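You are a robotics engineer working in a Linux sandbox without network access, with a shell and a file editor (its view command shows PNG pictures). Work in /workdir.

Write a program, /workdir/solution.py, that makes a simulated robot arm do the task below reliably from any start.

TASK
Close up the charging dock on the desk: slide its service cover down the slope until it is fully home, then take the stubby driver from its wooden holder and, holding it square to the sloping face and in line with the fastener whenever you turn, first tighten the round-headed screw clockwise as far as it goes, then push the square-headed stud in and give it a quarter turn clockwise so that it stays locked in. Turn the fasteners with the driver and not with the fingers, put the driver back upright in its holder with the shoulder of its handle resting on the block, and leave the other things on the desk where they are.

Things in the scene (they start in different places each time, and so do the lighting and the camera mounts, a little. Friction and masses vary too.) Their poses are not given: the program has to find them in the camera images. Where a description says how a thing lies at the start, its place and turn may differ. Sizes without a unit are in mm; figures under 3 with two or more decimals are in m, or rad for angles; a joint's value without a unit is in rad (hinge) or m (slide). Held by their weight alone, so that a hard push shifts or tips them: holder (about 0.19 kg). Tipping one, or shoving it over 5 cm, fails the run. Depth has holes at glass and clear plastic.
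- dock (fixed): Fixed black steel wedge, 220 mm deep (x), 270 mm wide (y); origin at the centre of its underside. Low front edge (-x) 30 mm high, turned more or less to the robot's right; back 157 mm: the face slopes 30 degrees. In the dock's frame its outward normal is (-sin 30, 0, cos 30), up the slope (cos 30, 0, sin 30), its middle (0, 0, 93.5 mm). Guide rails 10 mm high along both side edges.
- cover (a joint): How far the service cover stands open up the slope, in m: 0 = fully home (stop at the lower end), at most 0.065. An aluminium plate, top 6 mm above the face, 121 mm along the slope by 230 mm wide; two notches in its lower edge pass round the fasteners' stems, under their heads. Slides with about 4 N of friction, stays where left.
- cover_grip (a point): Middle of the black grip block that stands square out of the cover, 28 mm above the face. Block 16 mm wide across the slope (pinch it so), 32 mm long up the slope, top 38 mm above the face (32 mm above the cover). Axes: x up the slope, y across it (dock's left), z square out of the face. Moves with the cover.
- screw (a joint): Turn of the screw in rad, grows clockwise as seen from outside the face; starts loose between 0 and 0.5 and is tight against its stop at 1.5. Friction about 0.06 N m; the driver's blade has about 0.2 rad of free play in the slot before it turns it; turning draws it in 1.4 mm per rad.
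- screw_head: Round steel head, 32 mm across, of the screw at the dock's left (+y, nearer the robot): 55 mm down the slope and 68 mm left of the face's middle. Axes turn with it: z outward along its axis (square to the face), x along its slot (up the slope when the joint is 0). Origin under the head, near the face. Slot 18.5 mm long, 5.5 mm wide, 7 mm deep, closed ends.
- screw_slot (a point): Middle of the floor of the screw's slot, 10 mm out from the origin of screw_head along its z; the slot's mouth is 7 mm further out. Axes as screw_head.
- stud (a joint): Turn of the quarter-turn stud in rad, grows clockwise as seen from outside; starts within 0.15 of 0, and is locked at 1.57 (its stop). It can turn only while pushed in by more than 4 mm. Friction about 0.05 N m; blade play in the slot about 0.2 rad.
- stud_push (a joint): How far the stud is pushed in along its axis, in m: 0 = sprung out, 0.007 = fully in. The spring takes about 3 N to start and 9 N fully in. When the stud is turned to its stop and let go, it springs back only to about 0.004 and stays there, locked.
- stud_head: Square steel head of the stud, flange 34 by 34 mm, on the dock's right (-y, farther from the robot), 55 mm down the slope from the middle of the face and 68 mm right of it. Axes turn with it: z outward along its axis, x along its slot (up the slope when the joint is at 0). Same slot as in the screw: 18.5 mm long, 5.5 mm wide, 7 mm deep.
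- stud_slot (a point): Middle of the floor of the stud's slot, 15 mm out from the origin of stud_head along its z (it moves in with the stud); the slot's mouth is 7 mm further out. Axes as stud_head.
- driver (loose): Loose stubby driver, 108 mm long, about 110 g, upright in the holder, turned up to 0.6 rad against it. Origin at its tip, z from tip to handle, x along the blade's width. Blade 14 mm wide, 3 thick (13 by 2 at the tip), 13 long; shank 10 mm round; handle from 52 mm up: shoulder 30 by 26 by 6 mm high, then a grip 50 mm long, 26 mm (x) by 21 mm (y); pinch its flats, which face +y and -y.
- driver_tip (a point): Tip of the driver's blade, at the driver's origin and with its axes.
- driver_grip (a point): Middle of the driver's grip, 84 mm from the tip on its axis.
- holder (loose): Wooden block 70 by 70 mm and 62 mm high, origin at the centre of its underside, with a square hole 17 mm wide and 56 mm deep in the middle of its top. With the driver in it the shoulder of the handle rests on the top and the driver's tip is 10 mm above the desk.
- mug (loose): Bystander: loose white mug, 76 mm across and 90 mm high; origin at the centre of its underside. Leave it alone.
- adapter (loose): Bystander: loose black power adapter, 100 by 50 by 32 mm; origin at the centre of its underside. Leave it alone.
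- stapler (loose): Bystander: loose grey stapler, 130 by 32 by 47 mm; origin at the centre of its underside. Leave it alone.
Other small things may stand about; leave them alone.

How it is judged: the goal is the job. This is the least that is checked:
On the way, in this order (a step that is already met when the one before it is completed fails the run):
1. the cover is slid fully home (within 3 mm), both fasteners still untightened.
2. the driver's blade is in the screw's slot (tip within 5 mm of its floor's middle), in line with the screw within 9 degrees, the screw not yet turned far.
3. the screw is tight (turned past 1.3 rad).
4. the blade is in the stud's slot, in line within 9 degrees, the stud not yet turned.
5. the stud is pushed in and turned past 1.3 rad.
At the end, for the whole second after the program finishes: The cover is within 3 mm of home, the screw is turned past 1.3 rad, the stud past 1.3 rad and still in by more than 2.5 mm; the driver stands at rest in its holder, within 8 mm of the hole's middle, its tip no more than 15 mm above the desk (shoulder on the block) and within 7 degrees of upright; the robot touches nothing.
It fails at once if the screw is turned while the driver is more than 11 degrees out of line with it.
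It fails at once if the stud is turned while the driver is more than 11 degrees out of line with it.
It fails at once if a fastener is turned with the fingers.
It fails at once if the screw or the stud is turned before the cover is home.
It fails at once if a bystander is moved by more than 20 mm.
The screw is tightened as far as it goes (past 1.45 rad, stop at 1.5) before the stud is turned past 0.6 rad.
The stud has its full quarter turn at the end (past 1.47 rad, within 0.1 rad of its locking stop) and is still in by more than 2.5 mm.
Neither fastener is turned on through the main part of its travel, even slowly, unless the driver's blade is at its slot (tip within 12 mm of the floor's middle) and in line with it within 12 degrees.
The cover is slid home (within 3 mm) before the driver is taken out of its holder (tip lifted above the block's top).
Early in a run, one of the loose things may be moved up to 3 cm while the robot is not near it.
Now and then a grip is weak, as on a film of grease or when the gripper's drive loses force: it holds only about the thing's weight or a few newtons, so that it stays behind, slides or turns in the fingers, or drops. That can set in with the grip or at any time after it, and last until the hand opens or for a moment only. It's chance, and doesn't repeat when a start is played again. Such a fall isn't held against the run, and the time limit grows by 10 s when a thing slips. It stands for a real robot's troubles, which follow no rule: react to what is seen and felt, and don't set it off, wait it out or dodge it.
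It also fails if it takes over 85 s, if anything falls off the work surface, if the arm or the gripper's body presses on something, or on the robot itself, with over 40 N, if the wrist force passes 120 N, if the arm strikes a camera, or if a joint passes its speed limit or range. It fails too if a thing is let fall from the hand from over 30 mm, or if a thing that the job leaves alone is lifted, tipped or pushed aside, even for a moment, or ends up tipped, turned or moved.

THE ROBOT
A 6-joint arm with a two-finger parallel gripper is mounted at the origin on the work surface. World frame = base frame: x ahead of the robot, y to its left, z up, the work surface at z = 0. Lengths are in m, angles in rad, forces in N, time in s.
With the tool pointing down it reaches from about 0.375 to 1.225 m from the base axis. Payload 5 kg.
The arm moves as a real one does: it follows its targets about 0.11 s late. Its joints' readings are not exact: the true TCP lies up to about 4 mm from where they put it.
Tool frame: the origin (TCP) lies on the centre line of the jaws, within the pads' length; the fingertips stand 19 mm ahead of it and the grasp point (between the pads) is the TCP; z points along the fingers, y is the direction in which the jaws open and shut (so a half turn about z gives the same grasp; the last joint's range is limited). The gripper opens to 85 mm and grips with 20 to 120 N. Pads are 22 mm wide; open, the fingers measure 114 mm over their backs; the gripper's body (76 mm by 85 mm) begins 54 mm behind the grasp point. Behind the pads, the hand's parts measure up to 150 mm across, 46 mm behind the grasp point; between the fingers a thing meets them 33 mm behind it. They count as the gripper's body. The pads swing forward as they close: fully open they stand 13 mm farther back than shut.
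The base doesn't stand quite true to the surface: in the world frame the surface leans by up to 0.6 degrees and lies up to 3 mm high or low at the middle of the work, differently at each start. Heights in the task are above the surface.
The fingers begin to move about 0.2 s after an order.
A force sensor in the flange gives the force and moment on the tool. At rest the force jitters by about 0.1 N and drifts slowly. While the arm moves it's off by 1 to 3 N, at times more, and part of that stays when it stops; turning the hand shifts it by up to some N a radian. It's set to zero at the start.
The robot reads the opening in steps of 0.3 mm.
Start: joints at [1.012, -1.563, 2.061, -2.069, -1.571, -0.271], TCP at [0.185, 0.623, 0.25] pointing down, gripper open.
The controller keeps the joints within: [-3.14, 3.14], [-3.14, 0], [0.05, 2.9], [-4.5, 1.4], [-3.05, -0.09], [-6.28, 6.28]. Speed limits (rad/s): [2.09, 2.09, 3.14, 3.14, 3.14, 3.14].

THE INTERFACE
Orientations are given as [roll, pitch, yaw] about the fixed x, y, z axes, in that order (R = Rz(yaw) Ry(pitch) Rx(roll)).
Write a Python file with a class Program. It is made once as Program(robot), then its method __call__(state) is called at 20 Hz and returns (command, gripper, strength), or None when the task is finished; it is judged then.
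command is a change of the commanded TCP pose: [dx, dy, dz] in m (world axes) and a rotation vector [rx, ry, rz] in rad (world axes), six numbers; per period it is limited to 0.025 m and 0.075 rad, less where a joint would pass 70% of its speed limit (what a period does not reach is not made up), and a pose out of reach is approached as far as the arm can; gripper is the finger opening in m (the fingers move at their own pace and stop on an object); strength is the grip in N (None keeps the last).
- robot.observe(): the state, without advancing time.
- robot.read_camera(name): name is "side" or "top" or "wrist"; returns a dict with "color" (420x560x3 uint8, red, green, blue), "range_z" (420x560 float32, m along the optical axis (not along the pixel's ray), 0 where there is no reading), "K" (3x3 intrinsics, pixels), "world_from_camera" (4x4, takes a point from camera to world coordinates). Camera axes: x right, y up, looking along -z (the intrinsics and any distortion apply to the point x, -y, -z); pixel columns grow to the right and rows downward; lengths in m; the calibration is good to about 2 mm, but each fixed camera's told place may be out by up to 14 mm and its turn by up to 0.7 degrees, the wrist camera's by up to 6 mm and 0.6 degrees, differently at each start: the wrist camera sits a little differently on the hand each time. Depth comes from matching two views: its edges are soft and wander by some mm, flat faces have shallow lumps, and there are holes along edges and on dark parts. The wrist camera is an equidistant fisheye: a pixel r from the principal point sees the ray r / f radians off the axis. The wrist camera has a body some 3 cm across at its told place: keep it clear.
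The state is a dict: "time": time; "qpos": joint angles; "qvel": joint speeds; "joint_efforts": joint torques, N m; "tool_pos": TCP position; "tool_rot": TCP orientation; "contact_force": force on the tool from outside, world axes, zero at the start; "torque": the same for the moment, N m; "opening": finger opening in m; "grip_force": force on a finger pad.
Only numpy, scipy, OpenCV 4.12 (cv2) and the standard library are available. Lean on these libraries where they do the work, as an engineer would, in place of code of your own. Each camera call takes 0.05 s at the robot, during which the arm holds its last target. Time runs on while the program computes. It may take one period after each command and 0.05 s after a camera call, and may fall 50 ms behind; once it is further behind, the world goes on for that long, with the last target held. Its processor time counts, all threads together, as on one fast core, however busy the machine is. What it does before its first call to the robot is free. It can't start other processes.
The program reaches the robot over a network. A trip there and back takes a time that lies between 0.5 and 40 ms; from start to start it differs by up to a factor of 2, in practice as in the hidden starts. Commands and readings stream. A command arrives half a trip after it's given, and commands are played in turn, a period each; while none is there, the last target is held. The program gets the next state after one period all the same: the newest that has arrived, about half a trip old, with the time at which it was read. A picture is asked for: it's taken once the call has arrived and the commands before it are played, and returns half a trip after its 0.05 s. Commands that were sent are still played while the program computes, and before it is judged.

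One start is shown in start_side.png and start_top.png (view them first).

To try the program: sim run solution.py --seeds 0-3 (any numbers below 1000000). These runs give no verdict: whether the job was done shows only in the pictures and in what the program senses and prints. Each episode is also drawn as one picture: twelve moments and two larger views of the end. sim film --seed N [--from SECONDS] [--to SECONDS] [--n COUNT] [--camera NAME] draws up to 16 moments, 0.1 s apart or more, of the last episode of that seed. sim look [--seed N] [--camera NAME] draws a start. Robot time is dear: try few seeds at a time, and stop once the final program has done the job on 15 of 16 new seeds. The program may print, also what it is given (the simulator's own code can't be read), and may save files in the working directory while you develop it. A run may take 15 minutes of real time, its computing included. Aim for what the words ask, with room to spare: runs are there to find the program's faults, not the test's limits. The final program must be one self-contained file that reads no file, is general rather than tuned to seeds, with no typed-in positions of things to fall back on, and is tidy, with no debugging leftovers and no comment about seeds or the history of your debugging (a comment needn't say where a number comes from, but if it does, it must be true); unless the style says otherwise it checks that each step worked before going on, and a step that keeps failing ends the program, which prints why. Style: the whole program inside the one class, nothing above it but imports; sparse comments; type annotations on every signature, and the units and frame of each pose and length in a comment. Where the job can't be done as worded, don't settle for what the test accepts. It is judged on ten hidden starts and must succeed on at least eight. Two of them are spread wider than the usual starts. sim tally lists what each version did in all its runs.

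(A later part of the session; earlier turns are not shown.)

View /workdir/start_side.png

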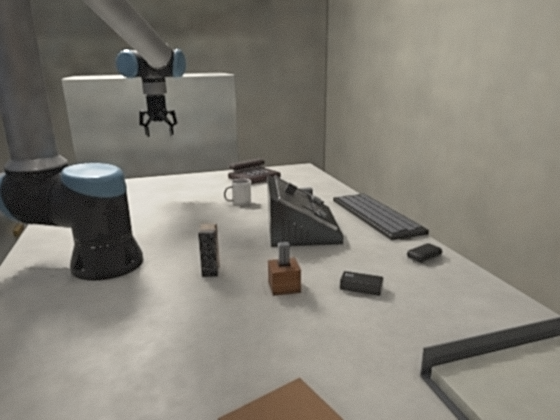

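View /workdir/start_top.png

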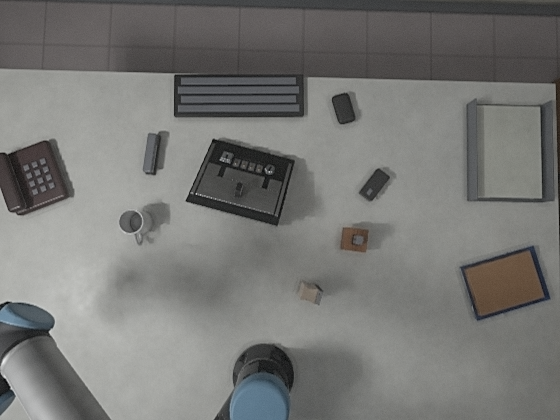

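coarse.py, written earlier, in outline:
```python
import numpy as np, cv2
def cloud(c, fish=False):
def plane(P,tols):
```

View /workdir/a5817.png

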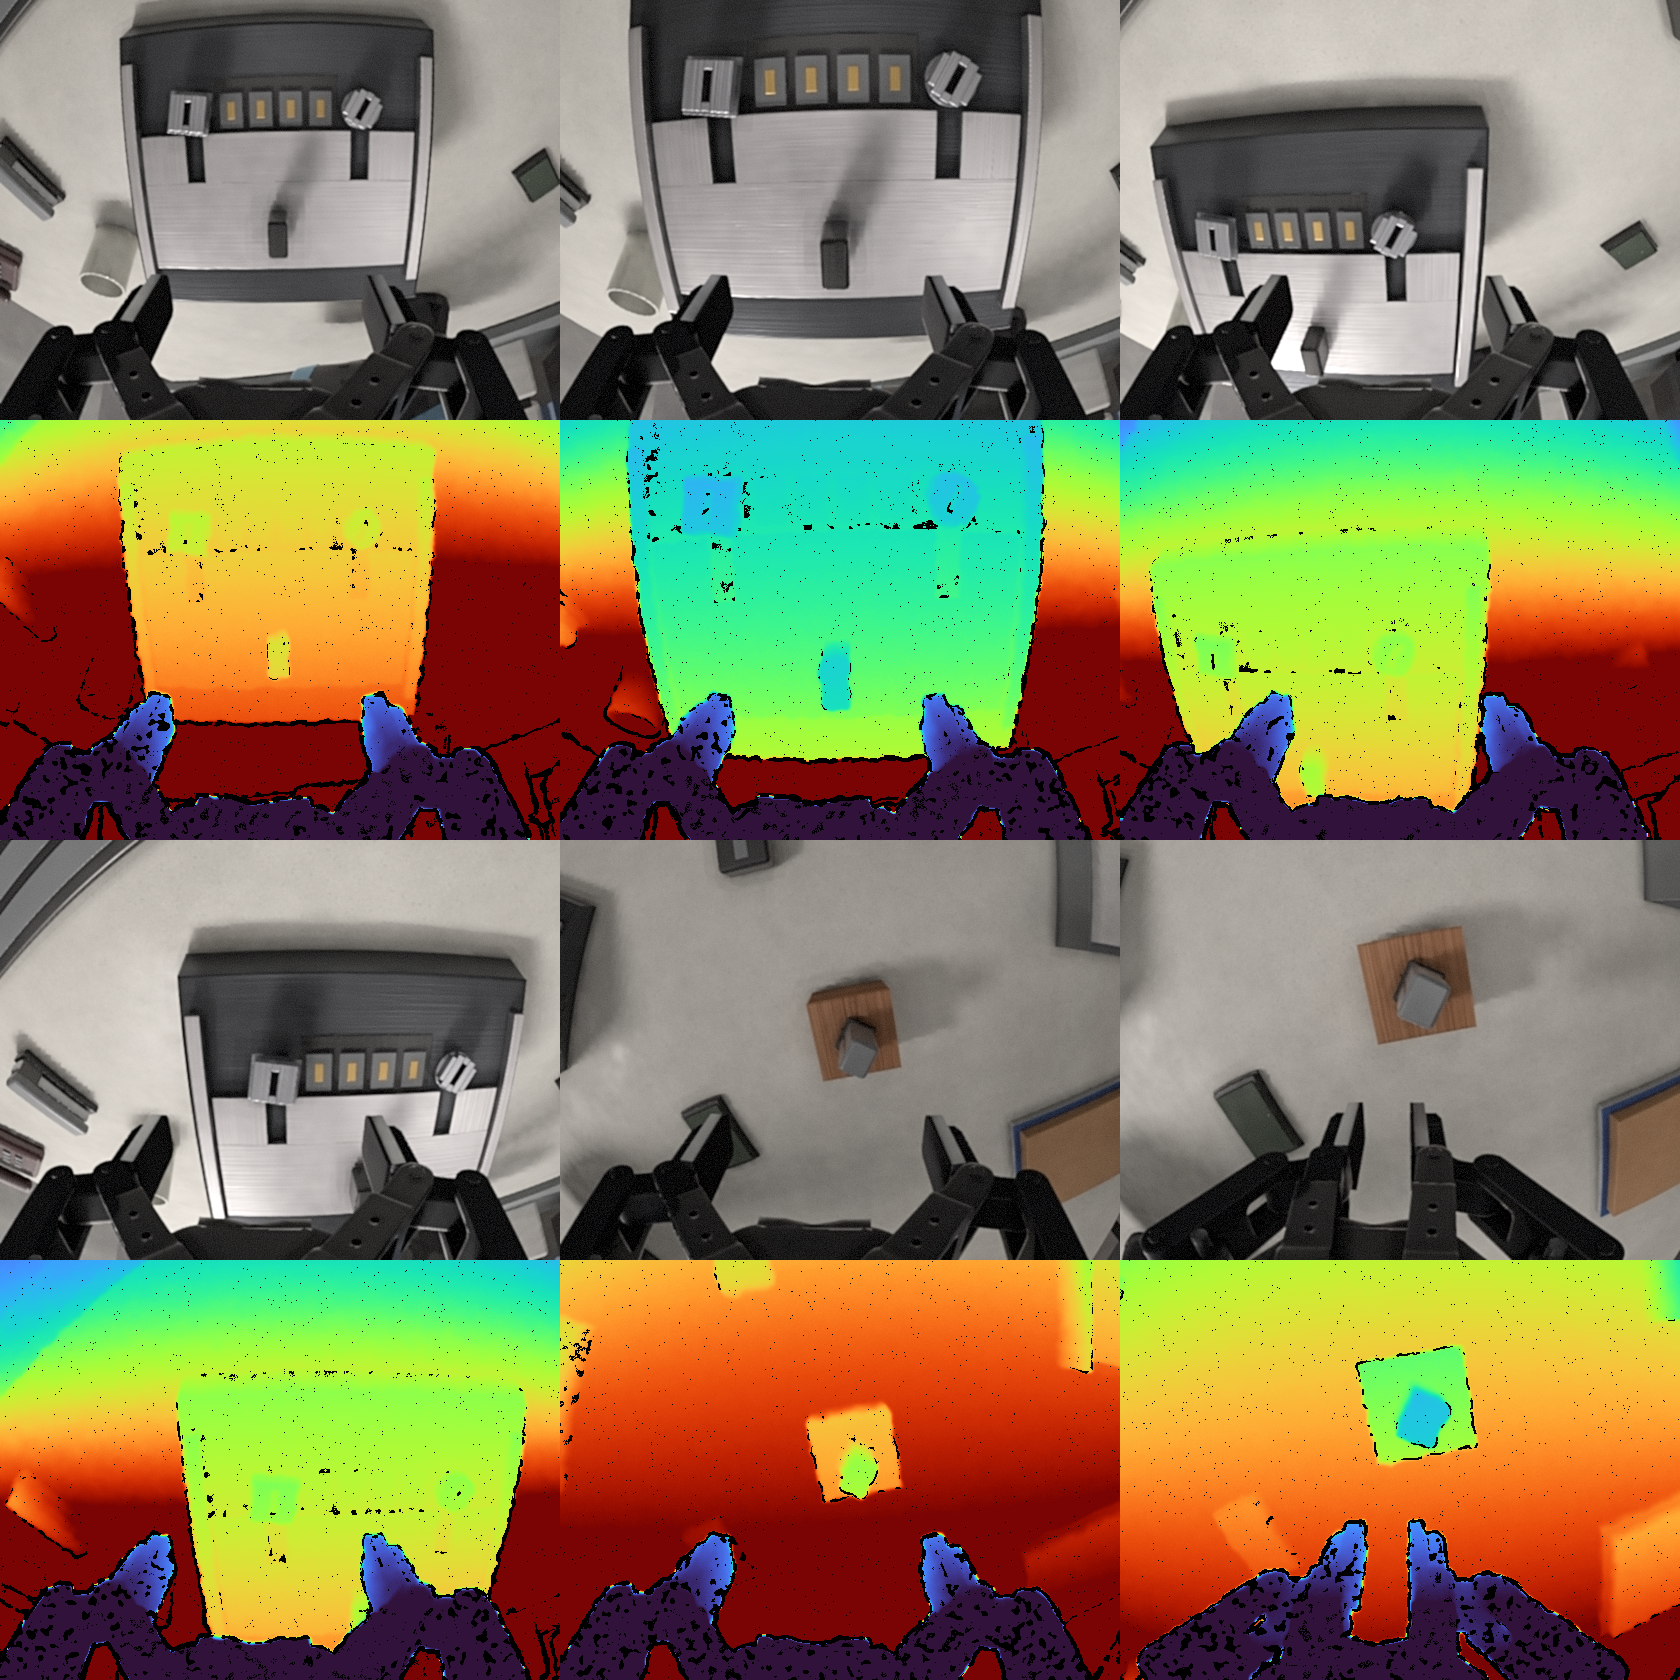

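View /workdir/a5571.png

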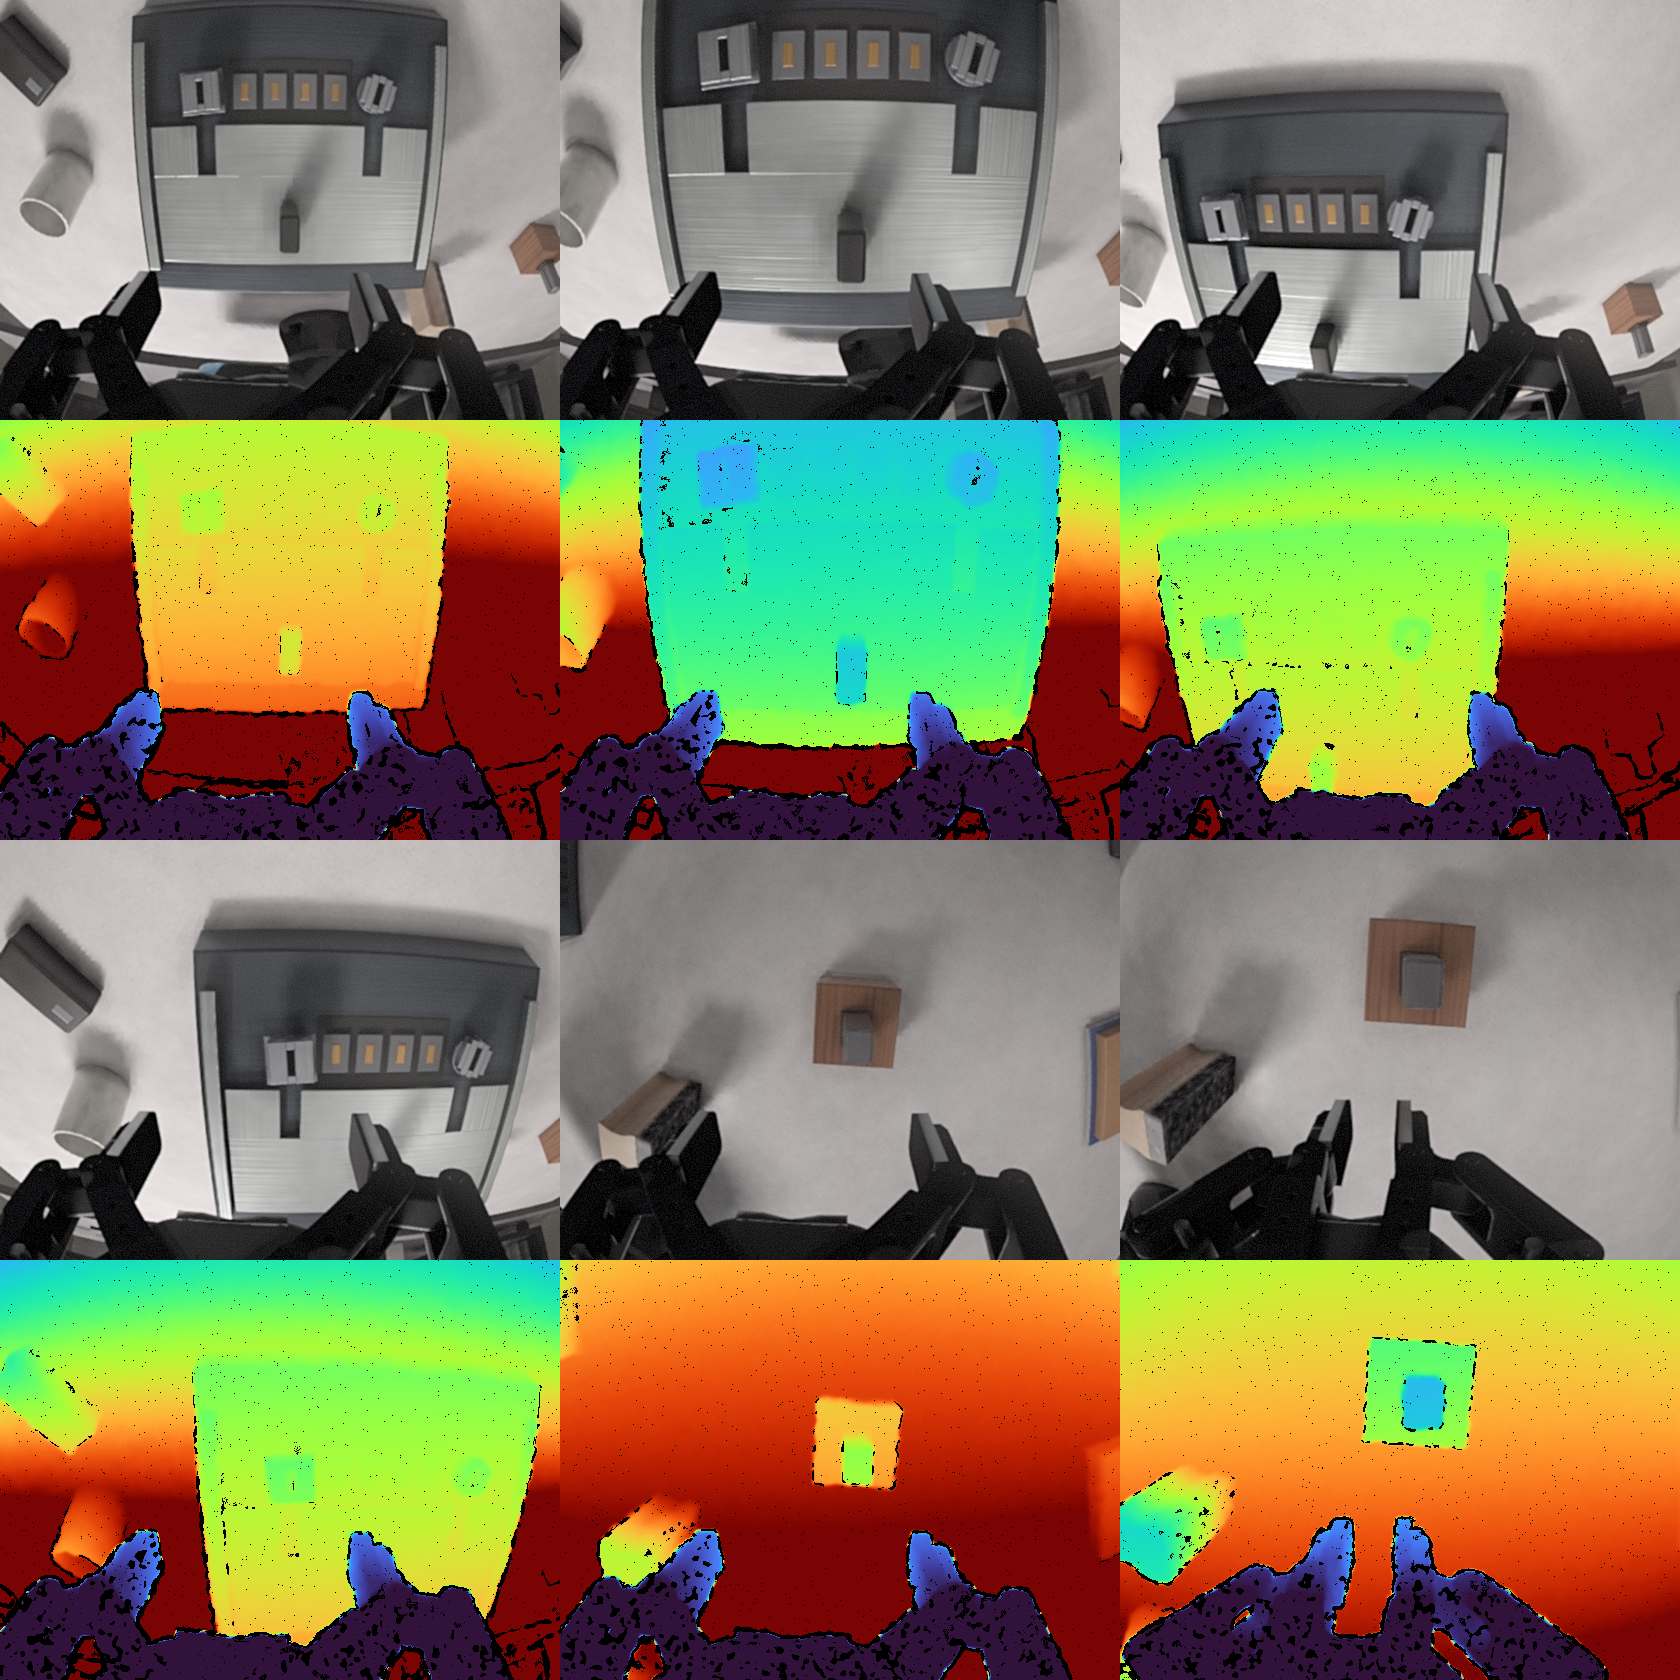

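```bash
cd /workdir; cat > v3.py <<'E'
import numpy as np,pickle,cv2,sys
from coarse import *
from scipy.spatial.transform import Rotation as Ro
np.set_printoptions(precision=4,suppress=True,linewidth=150)
def proj(c,P):
    T=c['world_from_camera'];K=c['K'];q=(P-T[:3,3])@T[:3,:3]
    r=np.hypot(q[...,0],q[...,1])+1e-12;s=np.arctan2(r,-q[...,2])/r
    return (K[0,2]+K[0,0]*q[...,0]*s).astype('f4'),(K[1,2]-K[1,1]*q[...,1]*s).astype('f4')
def ortho(c,o,a,b,ha,hb,res,img=None):
    i,j=np.mgrid[-ha:ha:res,-hb:hb:res]
    return cv2.remap(c['color'] if img is None else img,*proj(c,o+i[...,None]*a+j[...,None]*b),cv2.INTER_CUBIC)
if __name__=='__main__':
  rows=[]
  for f in ('5817','5571'):
    sh,log=pickle.load(open(f'd/ex_{f}.pkl','rb'))
    (cx,cy,a,*_),h=survey(sh['top'])
    u=np.array([np.cos(a)*.866,np.sin(a)*.866,.5]);l=np.array([-np.sin(a),np.cos(a),0]);n=np.cross(u,l)
    o=np.array([cx,cy,.0935]);B=np.c_[u,l,n]
    ims=[];hs=[]
    for k in ('dock','dock2','screw'):
        c=sh[k];P,ok=cloud(c,True);Q=(P-o)@B
        m=ok&(Q[...,0]>.02)&(Q[...,0]<.09)&(abs(Q[...,1])<.09)&(abs(Q[...,2])<.03)
        w,inl=plane(Q[m],(.01,.004,.002,.002))
        res=Q[...,2]-Q[...,:2]@w[:2]-w[2]
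        m2=ok&(Q[...,0]>-.115)&(Q[...,0]<-.09)&(abs(Q[...,1])<.09)&(abs(Q[...,2])<.03)
        print(k,w,res[m][inl].std(),np.median(res[m2]))
        H=res+.006
        for y in(.068,-.068):
            mm=ok&(np.hypot(Q[...,0]+.055,Q[...,1]-y)<.025);print(' head',np.percentile(H[mm],[70,80,90,97]))
        ims.append(ortho(c,o+n*(w[2]+.012),u,l,.135,.14,.0005)[...,::-1])
        hh=cv2.applyColorMap(np.clip((H+.005)/.045*255,0,255).astype('u1'),cv2.COLORMAP_TURBO);hh[~ok]=0
        hs.append(ortho(c,o+n*(w[2]+.012),u,l,.135,.14,.0005,hh))
    rows+= [np.hstack(ims),np.hstack(hs)]
    st=c['st'];T=np.eye(4);T[:3,:3]=Ro.from_euler('xyz',st['tool_rot']).as_matrix();T[:3,3]=st['tool_pos'];print(np.linalg.inv(T)@c['world_from_camera'])
    for k in('hold','hold2'):
        c=sh[k];P,ok=cloud(c,True);d=np.hypot(*(P[...,:2]-h[0][:2]).transpose(2,0,1))
        m=ok&(d<.15)&(abs(P[...,2])<.02);w,_=plane(P[m],(.005,.003,.003));H=P[...,2]-P[...,:2]@w[:2]-w[2]
        print(k,w,h[0][:2]@w[:2]+w[2],np.median(H[ok&(d<.06)&(abs(H-.062)<.005)]),np.median(H[ok&(d<.06)&(abs(H-.118)<.005)]))
  cv2.imwrite('a.png',np.vstack(rows[:3]))
E
python3 v3.py
```

View /workdir/a.png

```text
dock [ 0.0132 -0.0035  0.0048] 0.0007075523255104883 -0.006020101045151124
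 head [0.0102 0.0146 0.0163 0.0172]
 head [0.0184 0.0213 0.0224 0.0231]
dock2 [ 0.0135 -0.0037  0.0048] 0.0006396557208238491 -0.006065191636973912
 head [0.0118 0.0158 0.0168 0.0175]
 head [0.0198 0.0216 0.0224 0.023 ]
screw [ 0.0127 -0.0053  0.0065] 0.0006388123454927738 -0.006186342533195863
 head [0.1773 0.18   0.1832 0.1882]
 head [0.0166 0.0207 0.022  0.0227]
[[ 0.0001  0.951   0.3092  0.0794]
 [ 1.     -0.     -0.0003  0.0115]
 [-0.0003  0.3092 -0.951  -0.1244]
 [ 0.      0.      0.      1.    ]]
hold [-0.0031  0.0208  0.0118] 0.0019344188558379164 0.062166786807843474 0.11790837371836928
hold2 [-0.0028  0.0211  0.0117] 0.0019179942419484397 0.0621605670540848 0.11808809575143515
dock [ 0.0188 -0.0098  0.0081] 0.0006895334338489232 -0.0056745172406391705
 head [0.0119 0.0156 0.0167 0.0175]
 head [0.0213 0.022  0.0226 0.0232]
dock2 [ 0.0187 -0.0098  0.0079] 0.0006305439349161755 -0.005874847514282711
 head [0.0118 0.0159 0.017  0.0177]
 head [0.0218 0.0223 0.0227 0.0232]
screw [ 0.0159 -0.0103  0.0094] 0.0006381754092348038 -0.006117115131971017
 head [0.1754 0.1781 0.1809 0.1857]
 head [0.0214 0.0219 0.0223 0.0229]
[[ 0.0001  0.951   0.3092  0.0794]
 [ 1.     -0.     -0.0003  0.0115]
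 [-0.0003  0.3092 -0.951  -0.1244]
 [ 0.      0.      0.      1.    ]]
hold [-0.0113  0.0094  0.0097] 0.0027370376514516967 0.06192847677894047 0.11782355936638192
hold2 [-0.0104  0.0096  0.0093] 0.002605916507951729 0.06199098739178694 0.11776213630606365
```

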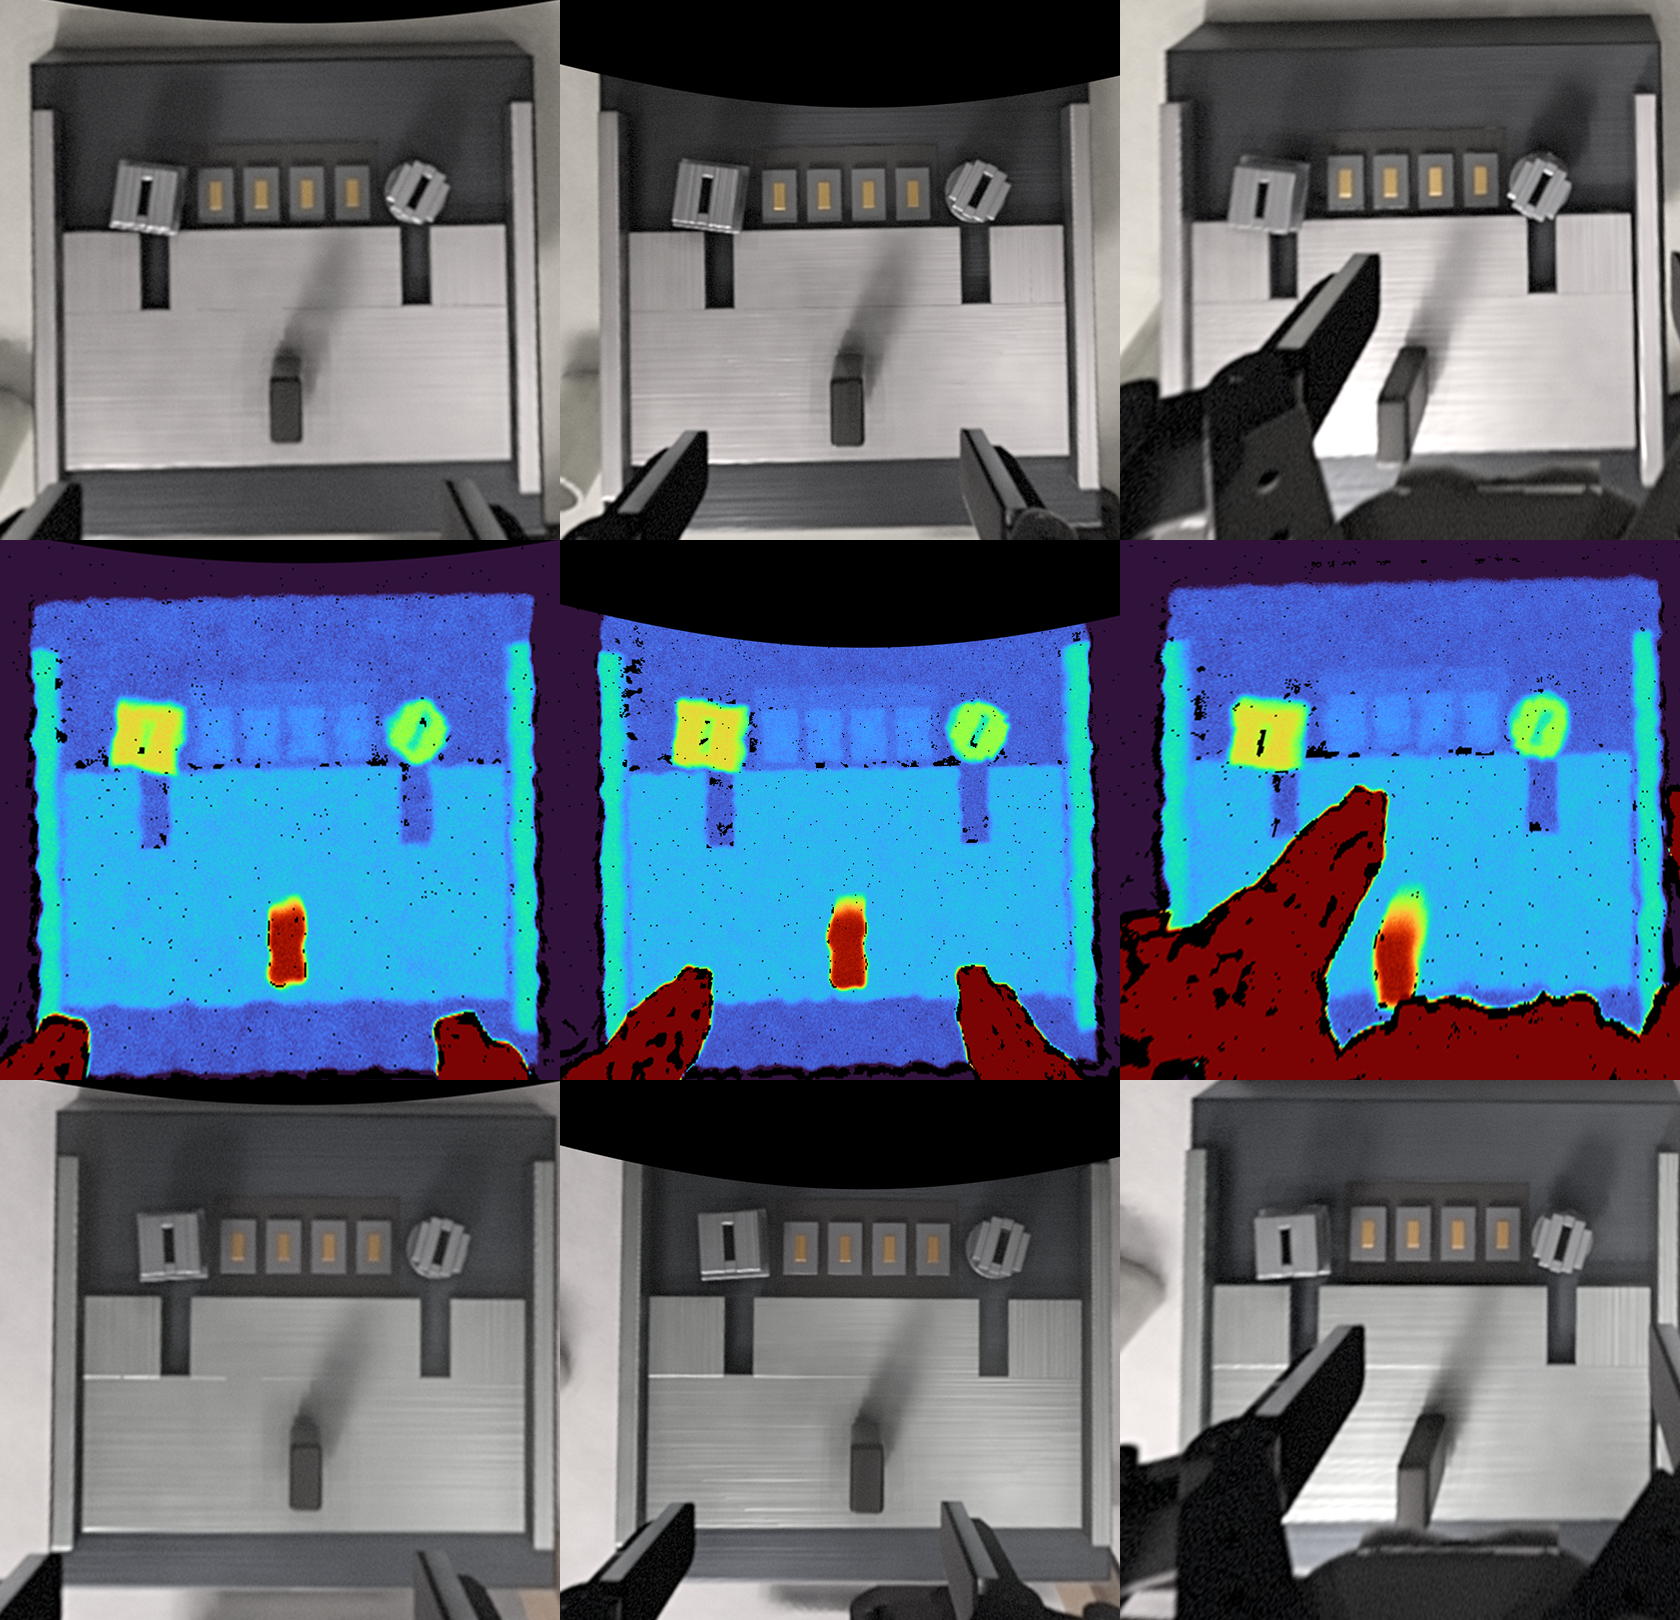

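```bash
cd /workdir; cat > s1.py <<'E'
from typing import Any, Generator, Optional

import cv2
import numpy as np
from scipy.optimize import least_squares
from scipy.spatial.transform import Rotation


class Program:
    Steps = Generator[None, None, Any]
    DT = 0.05
    MOUTH = {"screw": np.array([-0.055, 0.068, 0.017]), "stud": np.array([-0.055, -0.068, 0.022])}
    FLIP = np.diag([-1.0, 1.0, -1.0, 1.0])

    def __init__(self, robot: Any) -> None:
        cv2.setNumThreads(1)
        self.robot = robot
        self.opening = 0.085
        self.strength = 60.0
        self.target = None
        self.mount_fix = np.eye(4)
        self.rays = {}
        self.job = self.run()

    def __call__(self, state):
        self.state = state
        self.tool = self.pose(state["tool_pos"], Rotation.from_euler("xyz", state["tool_rot"]).as_matrix())
        if self.target is None:
            self.target = self.tool.copy()
        before = self.target.copy()
        try:
            next(self.job)
        except StopIteration:
            return None
        except RuntimeError as error:
            print(f"Stopped at {state['time']:.1f} s: {error}")
            return None
        turn = Rotation.from_matrix(self.target[:3, :3] @ before[:3, :3].T).as_rotvec()
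        return np.r_[self.target[:3, 3] - before[:3, 3], turn], self.opening, self.strength

    @staticmethod
    def pose(place=(0, 0, 0), turn=(0, 0, 0)):
        pose = np.eye(4)
        pose[:3, :3] = turn if np.ndim(turn) == 2 else Rotation.from_rotvec(turn).as_matrix()
        pose[:3, 3] = place
        return pose

    @staticmethod
    def apply(pose, points):
        return points @ pose[:3, :3].T + pose[:3, 3]

    @staticmethod
    def fit_plane(points, bands):
        if len(points) < 50:
            raise RuntimeError("too few depth readings to fit a plane")
        basis = np.c_[points[:, :2], np.ones(len(points))]
        keep = np.ones(len(points), bool)
        for band in bands:
            plane = np.linalg.lstsq(basis[keep], points[keep, 2], rcond=None)[0]
            keep = np.abs(basis @ plane - points[:, 2]) < band
        return plane, keep

    def level(self, frame, plane):
        return frame @ self.pose((0, 0, plane[2]), (np.arctan(plane[1]), -np.arctan(plane[0]), 0))

    def wait(self, seconds):
        for _ in range(round(seconds / self.DT)):
            yield

    def glide(self, goal, speed=0.35, spin=1.2):
        start = self.target.copy()
        shift = goal[:3, 3] - start[:3, 3]
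        turn = Rotation.from_matrix(goal[:3, :3] @ start[:3, :3].T).as_rotvec()
        length, angle = np.linalg.norm(shift), np.linalg.norm(turn)
        seconds = max(1.5 * length / speed, 1.5 * angle / spin, np.sqrt(6 * length / 1.5), np.sqrt(6 * angle / 6.0), 0.1)
        count = int(np.ceil(seconds / self.DT))
        for i in range(1, count + 1):
            s = (i / count) ** 2 * (3 - 2 * i / count)
            self.target = self.pose(start[:3, 3] + s * shift, Rotation.from_rotvec(s * turn).as_matrix() @ start[:3, :3])
            yield

    def settle(self):
        for i in range(16):
            yield
            if i >= 2 and np.abs(self.state["qvel"]).max() < 0.006:
                break

    def snap(self, name="wrist"):
        shot = self.robot.read_camera(name)
        K = shot["K"]
        if name not in self.rays:
            rows, cols = np.indices(shot["range_z"].shape)
            x, y = (cols - K[0, 2]) / K[0, 0], (K[1, 2] - rows) / K[1, 1]
            r = np.hypot(x, y) + 1e-9
            stretch = np.tan(r) / r if name == "wrist" else 1.0
            self.rays[name] = np.dstack([x * stretch, y * stretch, -np.ones_like(x)]).astype(np.float32)
        shot["told"] = shot["world_from_camera"]
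        shot["pose"] = shot["told"] @ self.mount_fix if name == "wrist" else shot["told"]
        shot["points"] = self.rays[name] * shot["range_z"][..., None]
        shot["tool"] = self.tool.copy()
        return shot

    def cloud(self, shot, frame, step=2):
        points = shot["points"][::step, ::step][shot["range_z"][::step, ::step] > 0]
        return self.apply(np.linalg.inv(frame) @ shot["pose"], points)

    def project(self, shot, frame, points):
        q = self.apply(np.linalg.inv(shot["pose"]) @ frame, points)
        r = np.hypot(q[..., 0], q[..., 1]) + 1e-12
        s = np.arctan2(r, -q[..., 2]) / r
        K = shot["K"]
        return np.stack([K[0, 2] + K[0, 0] * q[..., 0] * s, K[1, 2] - K[1, 1] * q[..., 1] * s], -1).astype(np.float32)

    def rectify(self, shot, frame, half, cell):
        n = round(half / cell)
        y, x = np.mgrid[-n:n + 1, -n:n + 1] * cell
        pixels = self.project(shot, frame, np.dstack([x, y, 0 * x]))
        return cv2.remap(shot["color"], pixels, None, cv2.INTER_CUBIC)

    def survey(self):
        shot = self.snap("top")
        points = self.apply(shot["pose"], shot["points"])
        seen = shot["range_z"] > 0
        sample = points[::5, ::5][seen[::5, ::5]]
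        desk, _ = self.fit_plane(sample[np.abs(sample[:, 2]) < 0.04], (0.015, 0.008, 0.005, 0.005))
        points[..., 2] -= points[..., :2] @ desk[:2] + desk[2]
        raised = seen & (points[..., 2] > 0.025) & (points[..., 2] < 0.2)
        count, labels, stats, _ = cv2.connectedComponentsWithStats(raised.astype(np.uint8))
        hsv = cv2.cvtColor(shot["color"], cv2.COLOR_RGB2HSV)
        wood = (hsv[..., 0] > 3) & (hsv[..., 0] < 20) & (hsv[..., 1] > 70)
        dock = holder = None
        for i in np.flatnonzero(stats[1:, cv2.CC_STAT_AREA] > 150) + 1:
            mask = labels == i
            blob = points[mask]
            plane, flat = self.fit_plane(blob, (0.02, 0.01, 0.01))
            size = cv2.minAreaRect(blob[:, :2].astype(np.float32))[1]
            if abs(np.degrees(np.arctan(np.hypot(*plane[:2]))) - 30) < 5 and min(size) > 0.18 and max(size) < .34:
                middle = cv2.minAreaRect(blob[flat, :2].astype(np.float32))[0]
                turn = Rotation.from_euler("yz", [-np.pi / 6, np.arctan2(plane[1], plane[0])]).as_matrix()
                dock = self.pose((*middle, 0.0935), turn)
            if wood[mask].mean() > 0.3 and max(size) < 0.12 and blob[:, 2].max() > 0.085:
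                holder = np.median(points[mask & wood], 0)
        return dock, holder

    def find_face(self, shot, face):
        p = self.cloud(shot, face)
        p = p[(np.abs(p[:, 0]) < 0.115) & (np.abs(p[:, 1]) < 0.1) & (np.abs(p[:, 2]) < 0.03)]
        plane, _ = self.fit_plane(p[(p[:, 0] > 0.015) & (p[:, 0] < 0.06)], (0.008, 0.003, 0.002))
        basis = np.c_[p[:, :2], np.ones(len(p))]
        for _ in range(3):
            off = p[:, 2] - basis @ plane
            cover = np.abs(off) < 0.002
            bare = (np.abs(off + 0.006) < 0.002) & ((np.abs(p[:, 0] + 0.055) > 0.03))
            plane = np.linalg.lstsq(basis[cover | bare], (p[:, 2] + 0.006 * bare)[cover | bare], rcond=None)[0]
        return self.level(face, plane - [0, 0, 0.006])

    def find_slot(self, shot, face, guess):
        p = self.cloud(shot, face, 1)
        p = p[(np.hypot(*(p[:, :2] - guess[:2]).T) < 0.045) & (p[:, 2] > 0.0125) & (p[:, 2] < 0.026)]
        middle = guess[:2]
        for radius in (0.04, 0.028, 0.026):
            near = p[np.hypot(*(p[:, :2] - middle).T) < radius]
            if len(near) < 100:
                return None
            middle = near[:, :2].mean(0)
        height = np.percentile(p[np.hypot(*(p[:, :2] - middle).T) < 0.013, 2], 65)
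        cell = 0.0003
        frame = face @ self.pose((*middle, height))
        grey = cv2.cvtColor(self.rectify(shot, frame, 0.018, cell), cv2.COLOR_RGB2GRAY).astype(np.float32)
        self.dbg = grey
        y, x = np.mgrid[-40:41, -40:41] * cell

        def bar(dx, dy, angle):
            a = (x - dx) * np.cos(angle) - (y - dy) * np.sin(angle)
            b = (x - dx) * np.sin(angle) + (y - dy) * np.cos(angle)
            return (1 - (1 + np.tanh((0.00925 - np.abs(a)) / 0.0007)) * (1 + np.tanh((0.00275 - np.abs(b)) / 0.0007)) / 4).astype(np.float32)

        best = (-1.0,)
        for angle in np.arange(-0.3, 1.8, 0.15):
            _, score, _, at = cv2.minMaxLoc(cv2.matchTemplate(grey, bar(0, 0, angle), cv2.TM_CCOEFF_NORMED))
            best = max(best, (score, angle, at))
        score, angle, (col, row) = best
        patch = grey[row:row + 81, col:col + 81]
        a, b = x * np.cos(angle) - y * np.sin(angle), x * np.sin(angle) + y * np.cos(angle)
        zone = (np.abs(a) < 0.012) & (np.abs(b) < 0.006)
        x, y, patch = x[zone], y[zone], patch[zone]
        dark, light = np.percentile(patch, [10, 70])
        patch = np.clip((patch - dark) / (light - dark), 0, 1)
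        fit = least_squares(lambda q: bar(q[0] * 1e-3, q[1] * 1e-3, q[2]).astype(float) - patch, [0, 0, angle], diff_step=None, jac="3-point", x_scale=[1, 1, .1]) if False else least_squares(
            lambda q: 1 - (1 + np.tanh((0.00925 - np.abs((x - q[0]) * np.cos(q[2]) - (y - q[1]) * np.sin(q[2]))) / 0.0007)) * (1 + np.tanh((0.00275 - np.abs((x - q[0]) * np.sin(q[2]) + (y - q[1]) * np.cos(q[2]))) / 0.0007)) / 4 - patch, [0, 0, angle], method="lm", x_scale=[1e-3, 1e-3, .1])
        place = middle + (np.array([col, row]) - 20) * cell + fit.x[:2]
        return np.r_[place, height], fit.x[2], score, np.sqrt(np.mean(fit.fun ** 2))

    def find_grip(self, shot, face):
        p = self.cloud(shot, face, 1)
        p = p[(np.abs(p[:, 1]) < 0.035) & (np.abs(p[:, 0] - 0.04) < 0.08) & (np.abs(p[:, 2] - 0.038) < 0.004)]
        return np.percentile(p[:, :2], [4, 96], axis=0).mean(0), len(p)

    def find_driver(self, shot, guess):
        frame = self.pose((*guess[:2], 0))
        p = self.cloud(shot, frame)
        p = p[np.hypot(p[:, 0], p[:, 1]) < 0.2]
        plane, _ = self.fit_plane(p[np.abs(p[:, 2]) < 0.02], (0.006, 0.003, 0.002))
        frame = self.level(frame, plane)
        p = self.cloud(shot, frame, 1)
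        top = p[(np.hypot(p[:, 0], p[:, 1]) < 0.065) & (np.abs(p[:, 2] - 0.118) < 0.003)]
        middle = np.median(top[:, :2], 0)
        top = top[np.hypot(*(top[:, :2] - middle).T) < 0.022]
        spread = np.cov(top[:, :2].T)
        yaw = 0.5 * np.arctan2(2 * spread[0, 1], spread[0, 0] - spread[1, 1])
        return frame @ self.pose((*top[:, :2].mean(0), np.median(top[:, 2]) - 0.108), (0, 0, yaw))
E
cat > t1.py <<'E'
import pickle,numpy as np,cv2,time
from s1 import Program
np.set_printoptions(precision=4,suppress=True,linewidth=150)
class Rb:
    def read_camera(s,n): return dict(s.c)
for f in ('5817','5571'):
    sh,log=pickle.load(open(f'd/ex_{f}.pkl','rb'))
    r=Rb();P=Program(r);P.tool=np.eye(4);r.c=sh['top'];t=time.time();dock,h=P.survey();print(time.time()-t)
    for k in ('dock','dock2','screw','stud'):
        r.c=sh[k];t=time.time();s=P.snap();face=P.find_face(s,dock)
        if k=='dock':f0=face
        for nm in P.MOUTH:
            o=P.find_slot(s,face,P.MOUTH[nm]);print(k,nm,P.apply(np.linalg.inv(f0)@face,o[0])*1e3,np.array(o[1:]))
        print(P.find_grip(s,face),time.time()-t)
    for k in('hold','hold2','closed'):
        r.c=sh[k];d=P.find_driver(P.snap(),h);print(d[:3,3],np.arctan2(d[1,0],d[0,0]))
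E
python3 t1.py
```

```text
Traceback (most recent call last):
  File "/workdir/t1.py", line 8, in <module>
    r=Rb();P=Program(r);P.tool=np.eye(4);r.c=sh['top'];t=time.time();dock,h=P.survey();print(time.time()-t)
             ~~~~~~~^^^
  File "/workdir/s1.py", line 23, in __init__
    self.job = self.run()
               ^^^^^^^^
AttributeError: 'Program' object has no attribute 'run'
```

```bash
cd /workdir; cat >> s1.py <<'E'

    def run(self):
        yield
E
python3 t1.py
```

```text
0.1717817783355713
dock screw [-38.4696  69.3266  16.5666] [0.4756 0.8449 0.129 ]
dock stud [-35.8024 -66.8533  22.2802] [0.1306 0.9298 0.1237]
(array([0.0603, 0.0036]), 634) 0.26830267906188965
dock2 screw [-39.3243  70.1302  16.8186] [0.4747 0.8352 0.1151]
dock2 stud [-36.772  -65.9214  22.2507] [0.1185 0.9416 0.1056]
(array([0.0599, 0.0042]), 1278) 0.22642803192138672
screw screw [-39.1258  69.2723  18.3959] [0.4793 0.7969 0.1493]
screw stud [-36.3626 -66.9425  23.8876] [0.1203 0.9313 0.1684]
(array([0.0304, 0.0021]), 484) 0.19584298133850098
stud screw [-38.6578  70.2391  16.7087] [0.4768 0.7949 0.1368]
stud stud [-35.964  -66.3163  22.5323] [0.1201 0.9509 0.1273]
(array([0.0259, 0.0046]), 164) 0.19534659385681152
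[ 0.4742 -0.4189  0.0116] -0.3762475577520573
[ 0.4736 -0.4195  0.0117] -0.5713975495309572
[ 0.4735 -0.4197  0.0118] -0.4910845744920606
0.07544112205505371
dock screw [-51.1159  81.048   16.5871] [0.2754 0.8884 0.0815]
dock stud [-51.8342 -54.9847  22.0894] [-0.0542  0.9392  0.1114]
(array([0.0545, 0.0127]), 649) 0.2659280300140381
dock2 screw [-51.9947  81.451   16.6824] [0.2713 0.8683 0.0847]
dock2 stud [-52.8165 -54.4708  22.0007] [-0.059   0.9162  0.1083]
(array([0.054 , 0.0128]), 1336) 0.21187853813171387
screw screw [-51.9418  81.0159  18.0468] [0.2765 0.8842 0.0979]
screw stud [-52.6586 -55.0574  23.3968] [-0.0594  0.9308  0.1567]
(array([0.0486, 0.003 ]), 478) 0.20236778259277344
stud screw [-51.523   81.3539  17.0726] [0.2779 0.8711 0.0936]
stud stud [-52.4367 -54.9383  22.5133] [-0.0535  0.9681  0.0862]
(array([ 0.0173, -0.0075]), 32) 0.18496179580688477
[ 0.3584 -0.3314  0.0124] 0.044956355961349816
[ 0.3583 -0.3323  0.0122] -0.02846208920339453
[ 0.3584 -0.3323  0.0122] -0.09764860775852942
```

```bash
cd /workdir; cat > mk.py <<'E'
import sys
src=open(sys.argv[1]).read().replace('class Program:','class Base:')
open(sys.argv[3],'w').write(src+'\n'+open(sys.argv[2]).read())
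E
cat > e2.py <<'E'
import pickle
np.set_printoptions(precision=4,suppress=True,linewidth=150)
class Program(Base):
    def __init__(s,r):
        s.shots={};s.log=[];s.tag='';super().__init__(r)
    def __call__(s,st):
        o=super().__call__(st);s.log.append((st,s.target.copy(),s.tag))
        if o is None: pickle.dump((s.shots,s.log),open('d/e2_%d.pkl'%(s.d0[0,3]*1e4),'wb'));print(s.d0[0,3])
        return o
    def shot(s,k):
        yield from s.settle()
        c=s.snap();s.shots[k]={a:b for a,b in c.items() if a!='points'};s.shots[k]['st']=s.state
        return c
    def creep(s,d,dist,v,lim):
        yield from s.settle()
        f0=s.state['contact_force'].copy();x=0
        while x<dist:
            s.target=s.pose(d*v*.05)@s.target;x+=v*.05
            yield
            if -(s.state['contact_force']-f0)@d>lim: break
        yield from s.wait(.4)
        print(s.tag,x,-(s.state['contact_force']-f0)@d,s.state['contact_force']-f0,(s.tool-s.target)[:3,3])
    def run(s):
        dock,h=s.survey();s.d0=dock
        obs=[]
        for a in (1.4,0,-1.4,0.01):
            yield from s.glide(dock@s.pose((-.045,0,.15),(0,0,a))@s.FLIP)
            c=yield from s.shot(f'cal{a}')
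            face=s.find_face(c,dock)
            sl=[s.find_slot(c,face,s.MOUTH[k]) for k in s.MOUTH]
            pts=np.array([s.apply(face,q[0]) for q in sl]+[s.apply(face,(sl[0][0]+sl[1][0])/2+[0,0,.1])])
            obs.append((c['told'],s.apply(np.linalg.inv(c['told']),pts)))
            print(a,pts.ravel())
        def solve(obs):
            def res(q):
                X=s.pose(q[:3],q[3:]);W=np.array([s.apply(T@X,p) for T,p in obs])
                return np.r_[(W-W.mean(0)).ravel()/.0003,q[:3]/.004,q[3:]/.006]
            r=least_squares(res,np.zeros(6),x_scale=.001);print(r.x,np.abs(r.fun[:-6]).max()*.3);return s.pose(r.x[:3],r.x[3:])
        solve(obs[:2]);solve(obs[1:3]);s.mount_fix=solve(obs)
        s.shots['fix']=s.mount_fix
        c=s.snap();face=s.find_face(c,dock);sl=[s.find_slot(c,face,s.MOUTH[k]) for k in s.MOUTH]
        d=sl[0][0]-sl[1][0];m=(sl[0][0]+sl[1][0])/2
        face=face@s.pose((m[0],m[1],0),(0,0,np.arctan2(-d[0],d[1])))@s.pose((.055,0,0));s.shots['face']=face
        g,n=s.find_grip(c,face);print('grip',g,n)
        s.opening=.045
        yield from s.glide(face@s.pose((g[0],0,.075))@s.FLIP)
        yield from s.shot('pre')
        yield from s.glide(face@s.pose((g[0],0,.035))@s.FLIP)
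        yield from s.settle()
        s.opening=0;s.tag='close'
        yield from s.wait(.8)
        yield from s.shot('pinch')
        s.tag='slide'
        yield from s.creep(-face[:3,0],.07,.02,14)
        print(s.apply(np.linalg.inv(face),s.tool[:3,3]))
        s.opening=.045;s.tag=''
        yield from s.wait(.6)
        yield from s.glide(s.target@s.pose((0,0,-.06)))
        c=yield from s.shot('home');print('grip',s.find_grip(c,face))
        yield from s.glide(s.pose((0,0,.05))@s.target)
        D=np.diag([1.,-1,-1,1])
        yield from s.glide(s.pose((h[0]-.075,h[1],.19))@D)
        c=yield from s.shot('h1');dr=s.find_driver(c,h)
        yield from s.glide(dr@s.pose((-.079,.0115,.16))@D)
        c=yield from s.shot('h2');dr=s.find_driver(c,h);s.shots['dr']=dr
        yield from s.glide(dr@s.pose((0,0,.14))@D)
        yield from s.shot('h3')
        yield from s.glide(dr@s.pose((0,0,.086))@D)
        yield from s.shot('h4')
        s.opening=0;s.strength=100;s.tag='grasp'
        yield from s.wait(.8)
        yield from s.shot('h5')
        s.tag='lift'
        yield from s.glide(dr@s.pose((0,0,.17))@D)
        yield from s.shot('h6')
        yield from s.glide(s.pose((0,0,.08))@s.target)
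        yield from s.shot('h7')
        for k in s.MOUTH:
            s.tag=''
            M=s.MOUTH[k]
            yield from s.glide(face@s.pose(M+[.04,0,.086+.03])@s.FLIP)
            c=yield from s.shot(k+'0');f2=s.find_face(c,face) if 0 else face;q=s.find_slot(c,f2,M);print(q)
            F=face@s.pose(q[0],(0,0,-q[1]))
            yield from s.glide(F@s.pose((0,0,.086+.006))@s.FLIP)
            yield from s.shot(k+'1')
            s.tag=k+'in'
            yield from s.creep(-face[:3,2],.024,.008,6 if k=='screw' else 13)
            z=s.apply(np.linalg.inv(F),s.target[:3,3])[2];print('depth',z-.086)
            yield from s.shot(k+'2')
            if z-.086<-.004:
                s.tag=k+'turn';t0=s.state['torque']@face[:3,2]
                z+=.0005
                for a in np.arange(0,1.9-q[1],.02):
                    s.target=F@s.pose((0,0,z-(k=='screw')*.0014*max(a-.2,0)),(0,0,-a))@s.FLIP
                    yield
                    if s.state['torque']@face[:3,2]-t0>.3 and a+q[1]>1.4: break
                yield from s.wait(.3)
                print('turned',a+q[1],s.state['torque']@face[:3,2]-t0)
                s.tag=k+'out'
                yield from s.glide(s.target@s.pose(turn=(0,0,-.12)))
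            yield from s.glide(s.target@s.pose((0,0,-.035)),.08)
            yield from s.glide(face@s.pose(M+[.04,0,.086+.03])@s.FLIP)
            c=yield from s.shot(k+'3');print(s.find_slot(c,f2,M))
E
python3 mk.py s1.py e2.py r.py; sim run r.py --seeds 0-1
```

```text
seed 0: ran (52.88 s, 1.03 s of it while the program computed)
  peaks (forces smoothed over 0.04 s; joint_speed as a share of its limit): {'wrist_N': 63.45, 'joint_speed': 0.38}
  printed:
    1.4 [ 0.5903 -0.0503  0.0862  0.6501  0.0721  0.0918  0.6669 -0.0113  0.1746]
    0 [ 0.5887 -0.0461  0.0874  0.6486  0.0763  0.0942  0.6645 -0.0076  0.1768]
    -1.4 [ 0.5923 -0.0431  0.0866  0.6523  0.0792  0.0925  0.6676 -0.0038  0.176 ]
    0.01 [ 0.5886 -0.046   0.0875  0.6486  0.0763  0.0941  0.6644 -0.0075  0.1768]
    [-0.0022  0.003   0.001   0.0023 -0.0056 -0.0023] 0.11153118076923098
    [-0.0023  0.0032  0.0011  0.0011 -0.0055 -0.0023] 0.17396058645974266
    [-0.0025  0.0031  0.001   0.0018 -0.0068 -0.0028] 0.15102173115721929
    grip [ 0.0432 -0.    ] 472
    slide 0.047000000000000035 53.98622501296225 [-32.4017   8.1281  50.473 ] [-0.0013  0.0002  0.0013]
    [-0.0021  0.0004  0.0355]
    grip (array([-0.0021,  0.0011]), 1202)
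    (array([-0.0554,  0.0679,  0.0166]), np.float64(0.4783171009556952), 0.8917635083198547, np.float64(0.13359000863220916))
    screwin 0.013599999999999992 11.881633964174167 [ 3.9069 -2.1236 11.1794] [ 0.0007 -0.0003  0.0007]
    depth -0.007599999999999635
    turned 1.4183171009556952 0.6747515876623696
    (array([-0.0558,  0.0679,  0.0161]), np.float64(0.8769477872712169), 0.9034997224807739, np.float64(0.11642879094015575))
    (array([-0.0551, -0.0676,  0.0217]), np.float64(0.1376475636815254), 0.9485248327255249, np.float64(0.11566215565001838))
    studin 0.022000000000000006 18.044059825887672 [ 5.6523 -4.5113 16.7998] [ 0.0011 -0.0004  0.0012]
    depth -0.01599999999999943
    turned 1.8976475636815253 0.16554046092490038
    (array([-0.0553, -0.0675,  0.0178]), np.float64(1.5652378788002028), 0.9267812967300415, np.float64(0.13049208910934243))
    0.5817355513572693
seed 1: ran (54.49 s, 1.68 s of it while the program computed)
  peaks (forces smoothed over 0.04 s; joint_speed as a share of its limit): {'wrist_N': 70.32, 'joint_speed': 0.43}
  printed:
    1.4 [0.6167 0.0613 0.0848 0.6085 0.1972 0.0894 0.6639 0.1333 0.1728]
    0 [0.6178 0.0678 0.0832 0.6097 0.2036 0.0887 0.6651 0.1393 0.1717]
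    -1.4 [0.6235 0.0673 0.0801 0.6156 0.203  0.0854 0.6706 0.1387 0.1687]
    0.01 [0.6179 0.0678 0.0832 0.6097 0.2036 0.0887 0.6651 0.1393 0.1717]
    [ 0.0036  0.0019  0.0006  0.0027 -0.003  -0.0003] 0.07793559795830908
    [ 0.0037  0.0021  0.0007  0.0017 -0.0026 -0.0002] 0.08225581377696578
    [ 0.0037  0.002   0.0006  0.0025 -0.0028 -0.0003] 0.10905892831725161
    grip [ 0.0507 -0.    ] 461
    slide 0.05600000000000004 62.978802734791394 [-39.3681  -5.2344  56.4032] [-0.0016 -0.0003  0.0014]
    [-0.0032  0.0002  0.0354]
    grip (array([-0.0017,  0.0006]), 1203)
    (array([-0.0552,  0.0677,  0.0168]), np.float64(0.272323043063189), 0.9098540544509888, np.float64(0.08610397129302112))
    screwin 0.013199999999999993 10.510519736372515 [3.7127 1.306  9.972 ] [ 0.0007 -0.      0.0007]
    depth -0.007199999999998902
    turned 1.4123230430631892 0.6091196292243058
    (array([-0.0553,  0.0678,  0.0162]), np.float64(0.85000623710656), 0.8758382797241211, np.float64(0.0743002770986434))
    (array([-0.0551, -0.068 ,  0.0218]), np.float64(-0.058885215901239275), 0.9703044891357422, np.float64(0.07450621703693888))
    studin 0.021600000000000005 17.679904601659526 [ 5.2463  0.2613 17.4572] [0.0011 0.     0.0013]
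    depth -0.015599999999998254
    turned 1.8811147840987608 -0.04844622275291264
    (array([-0.055 , -0.0678,  0.018 ]), np.float64(1.5677477696654019), 0.9298176765441895, np.float64(0.11075332721436863))
    0.5571241974830627
seed 0 drawn, picture: /workdir/pics/film_8_0.png
seed 1 drawn, picture: /workdir/pics/film_8_1.png
2 run
```

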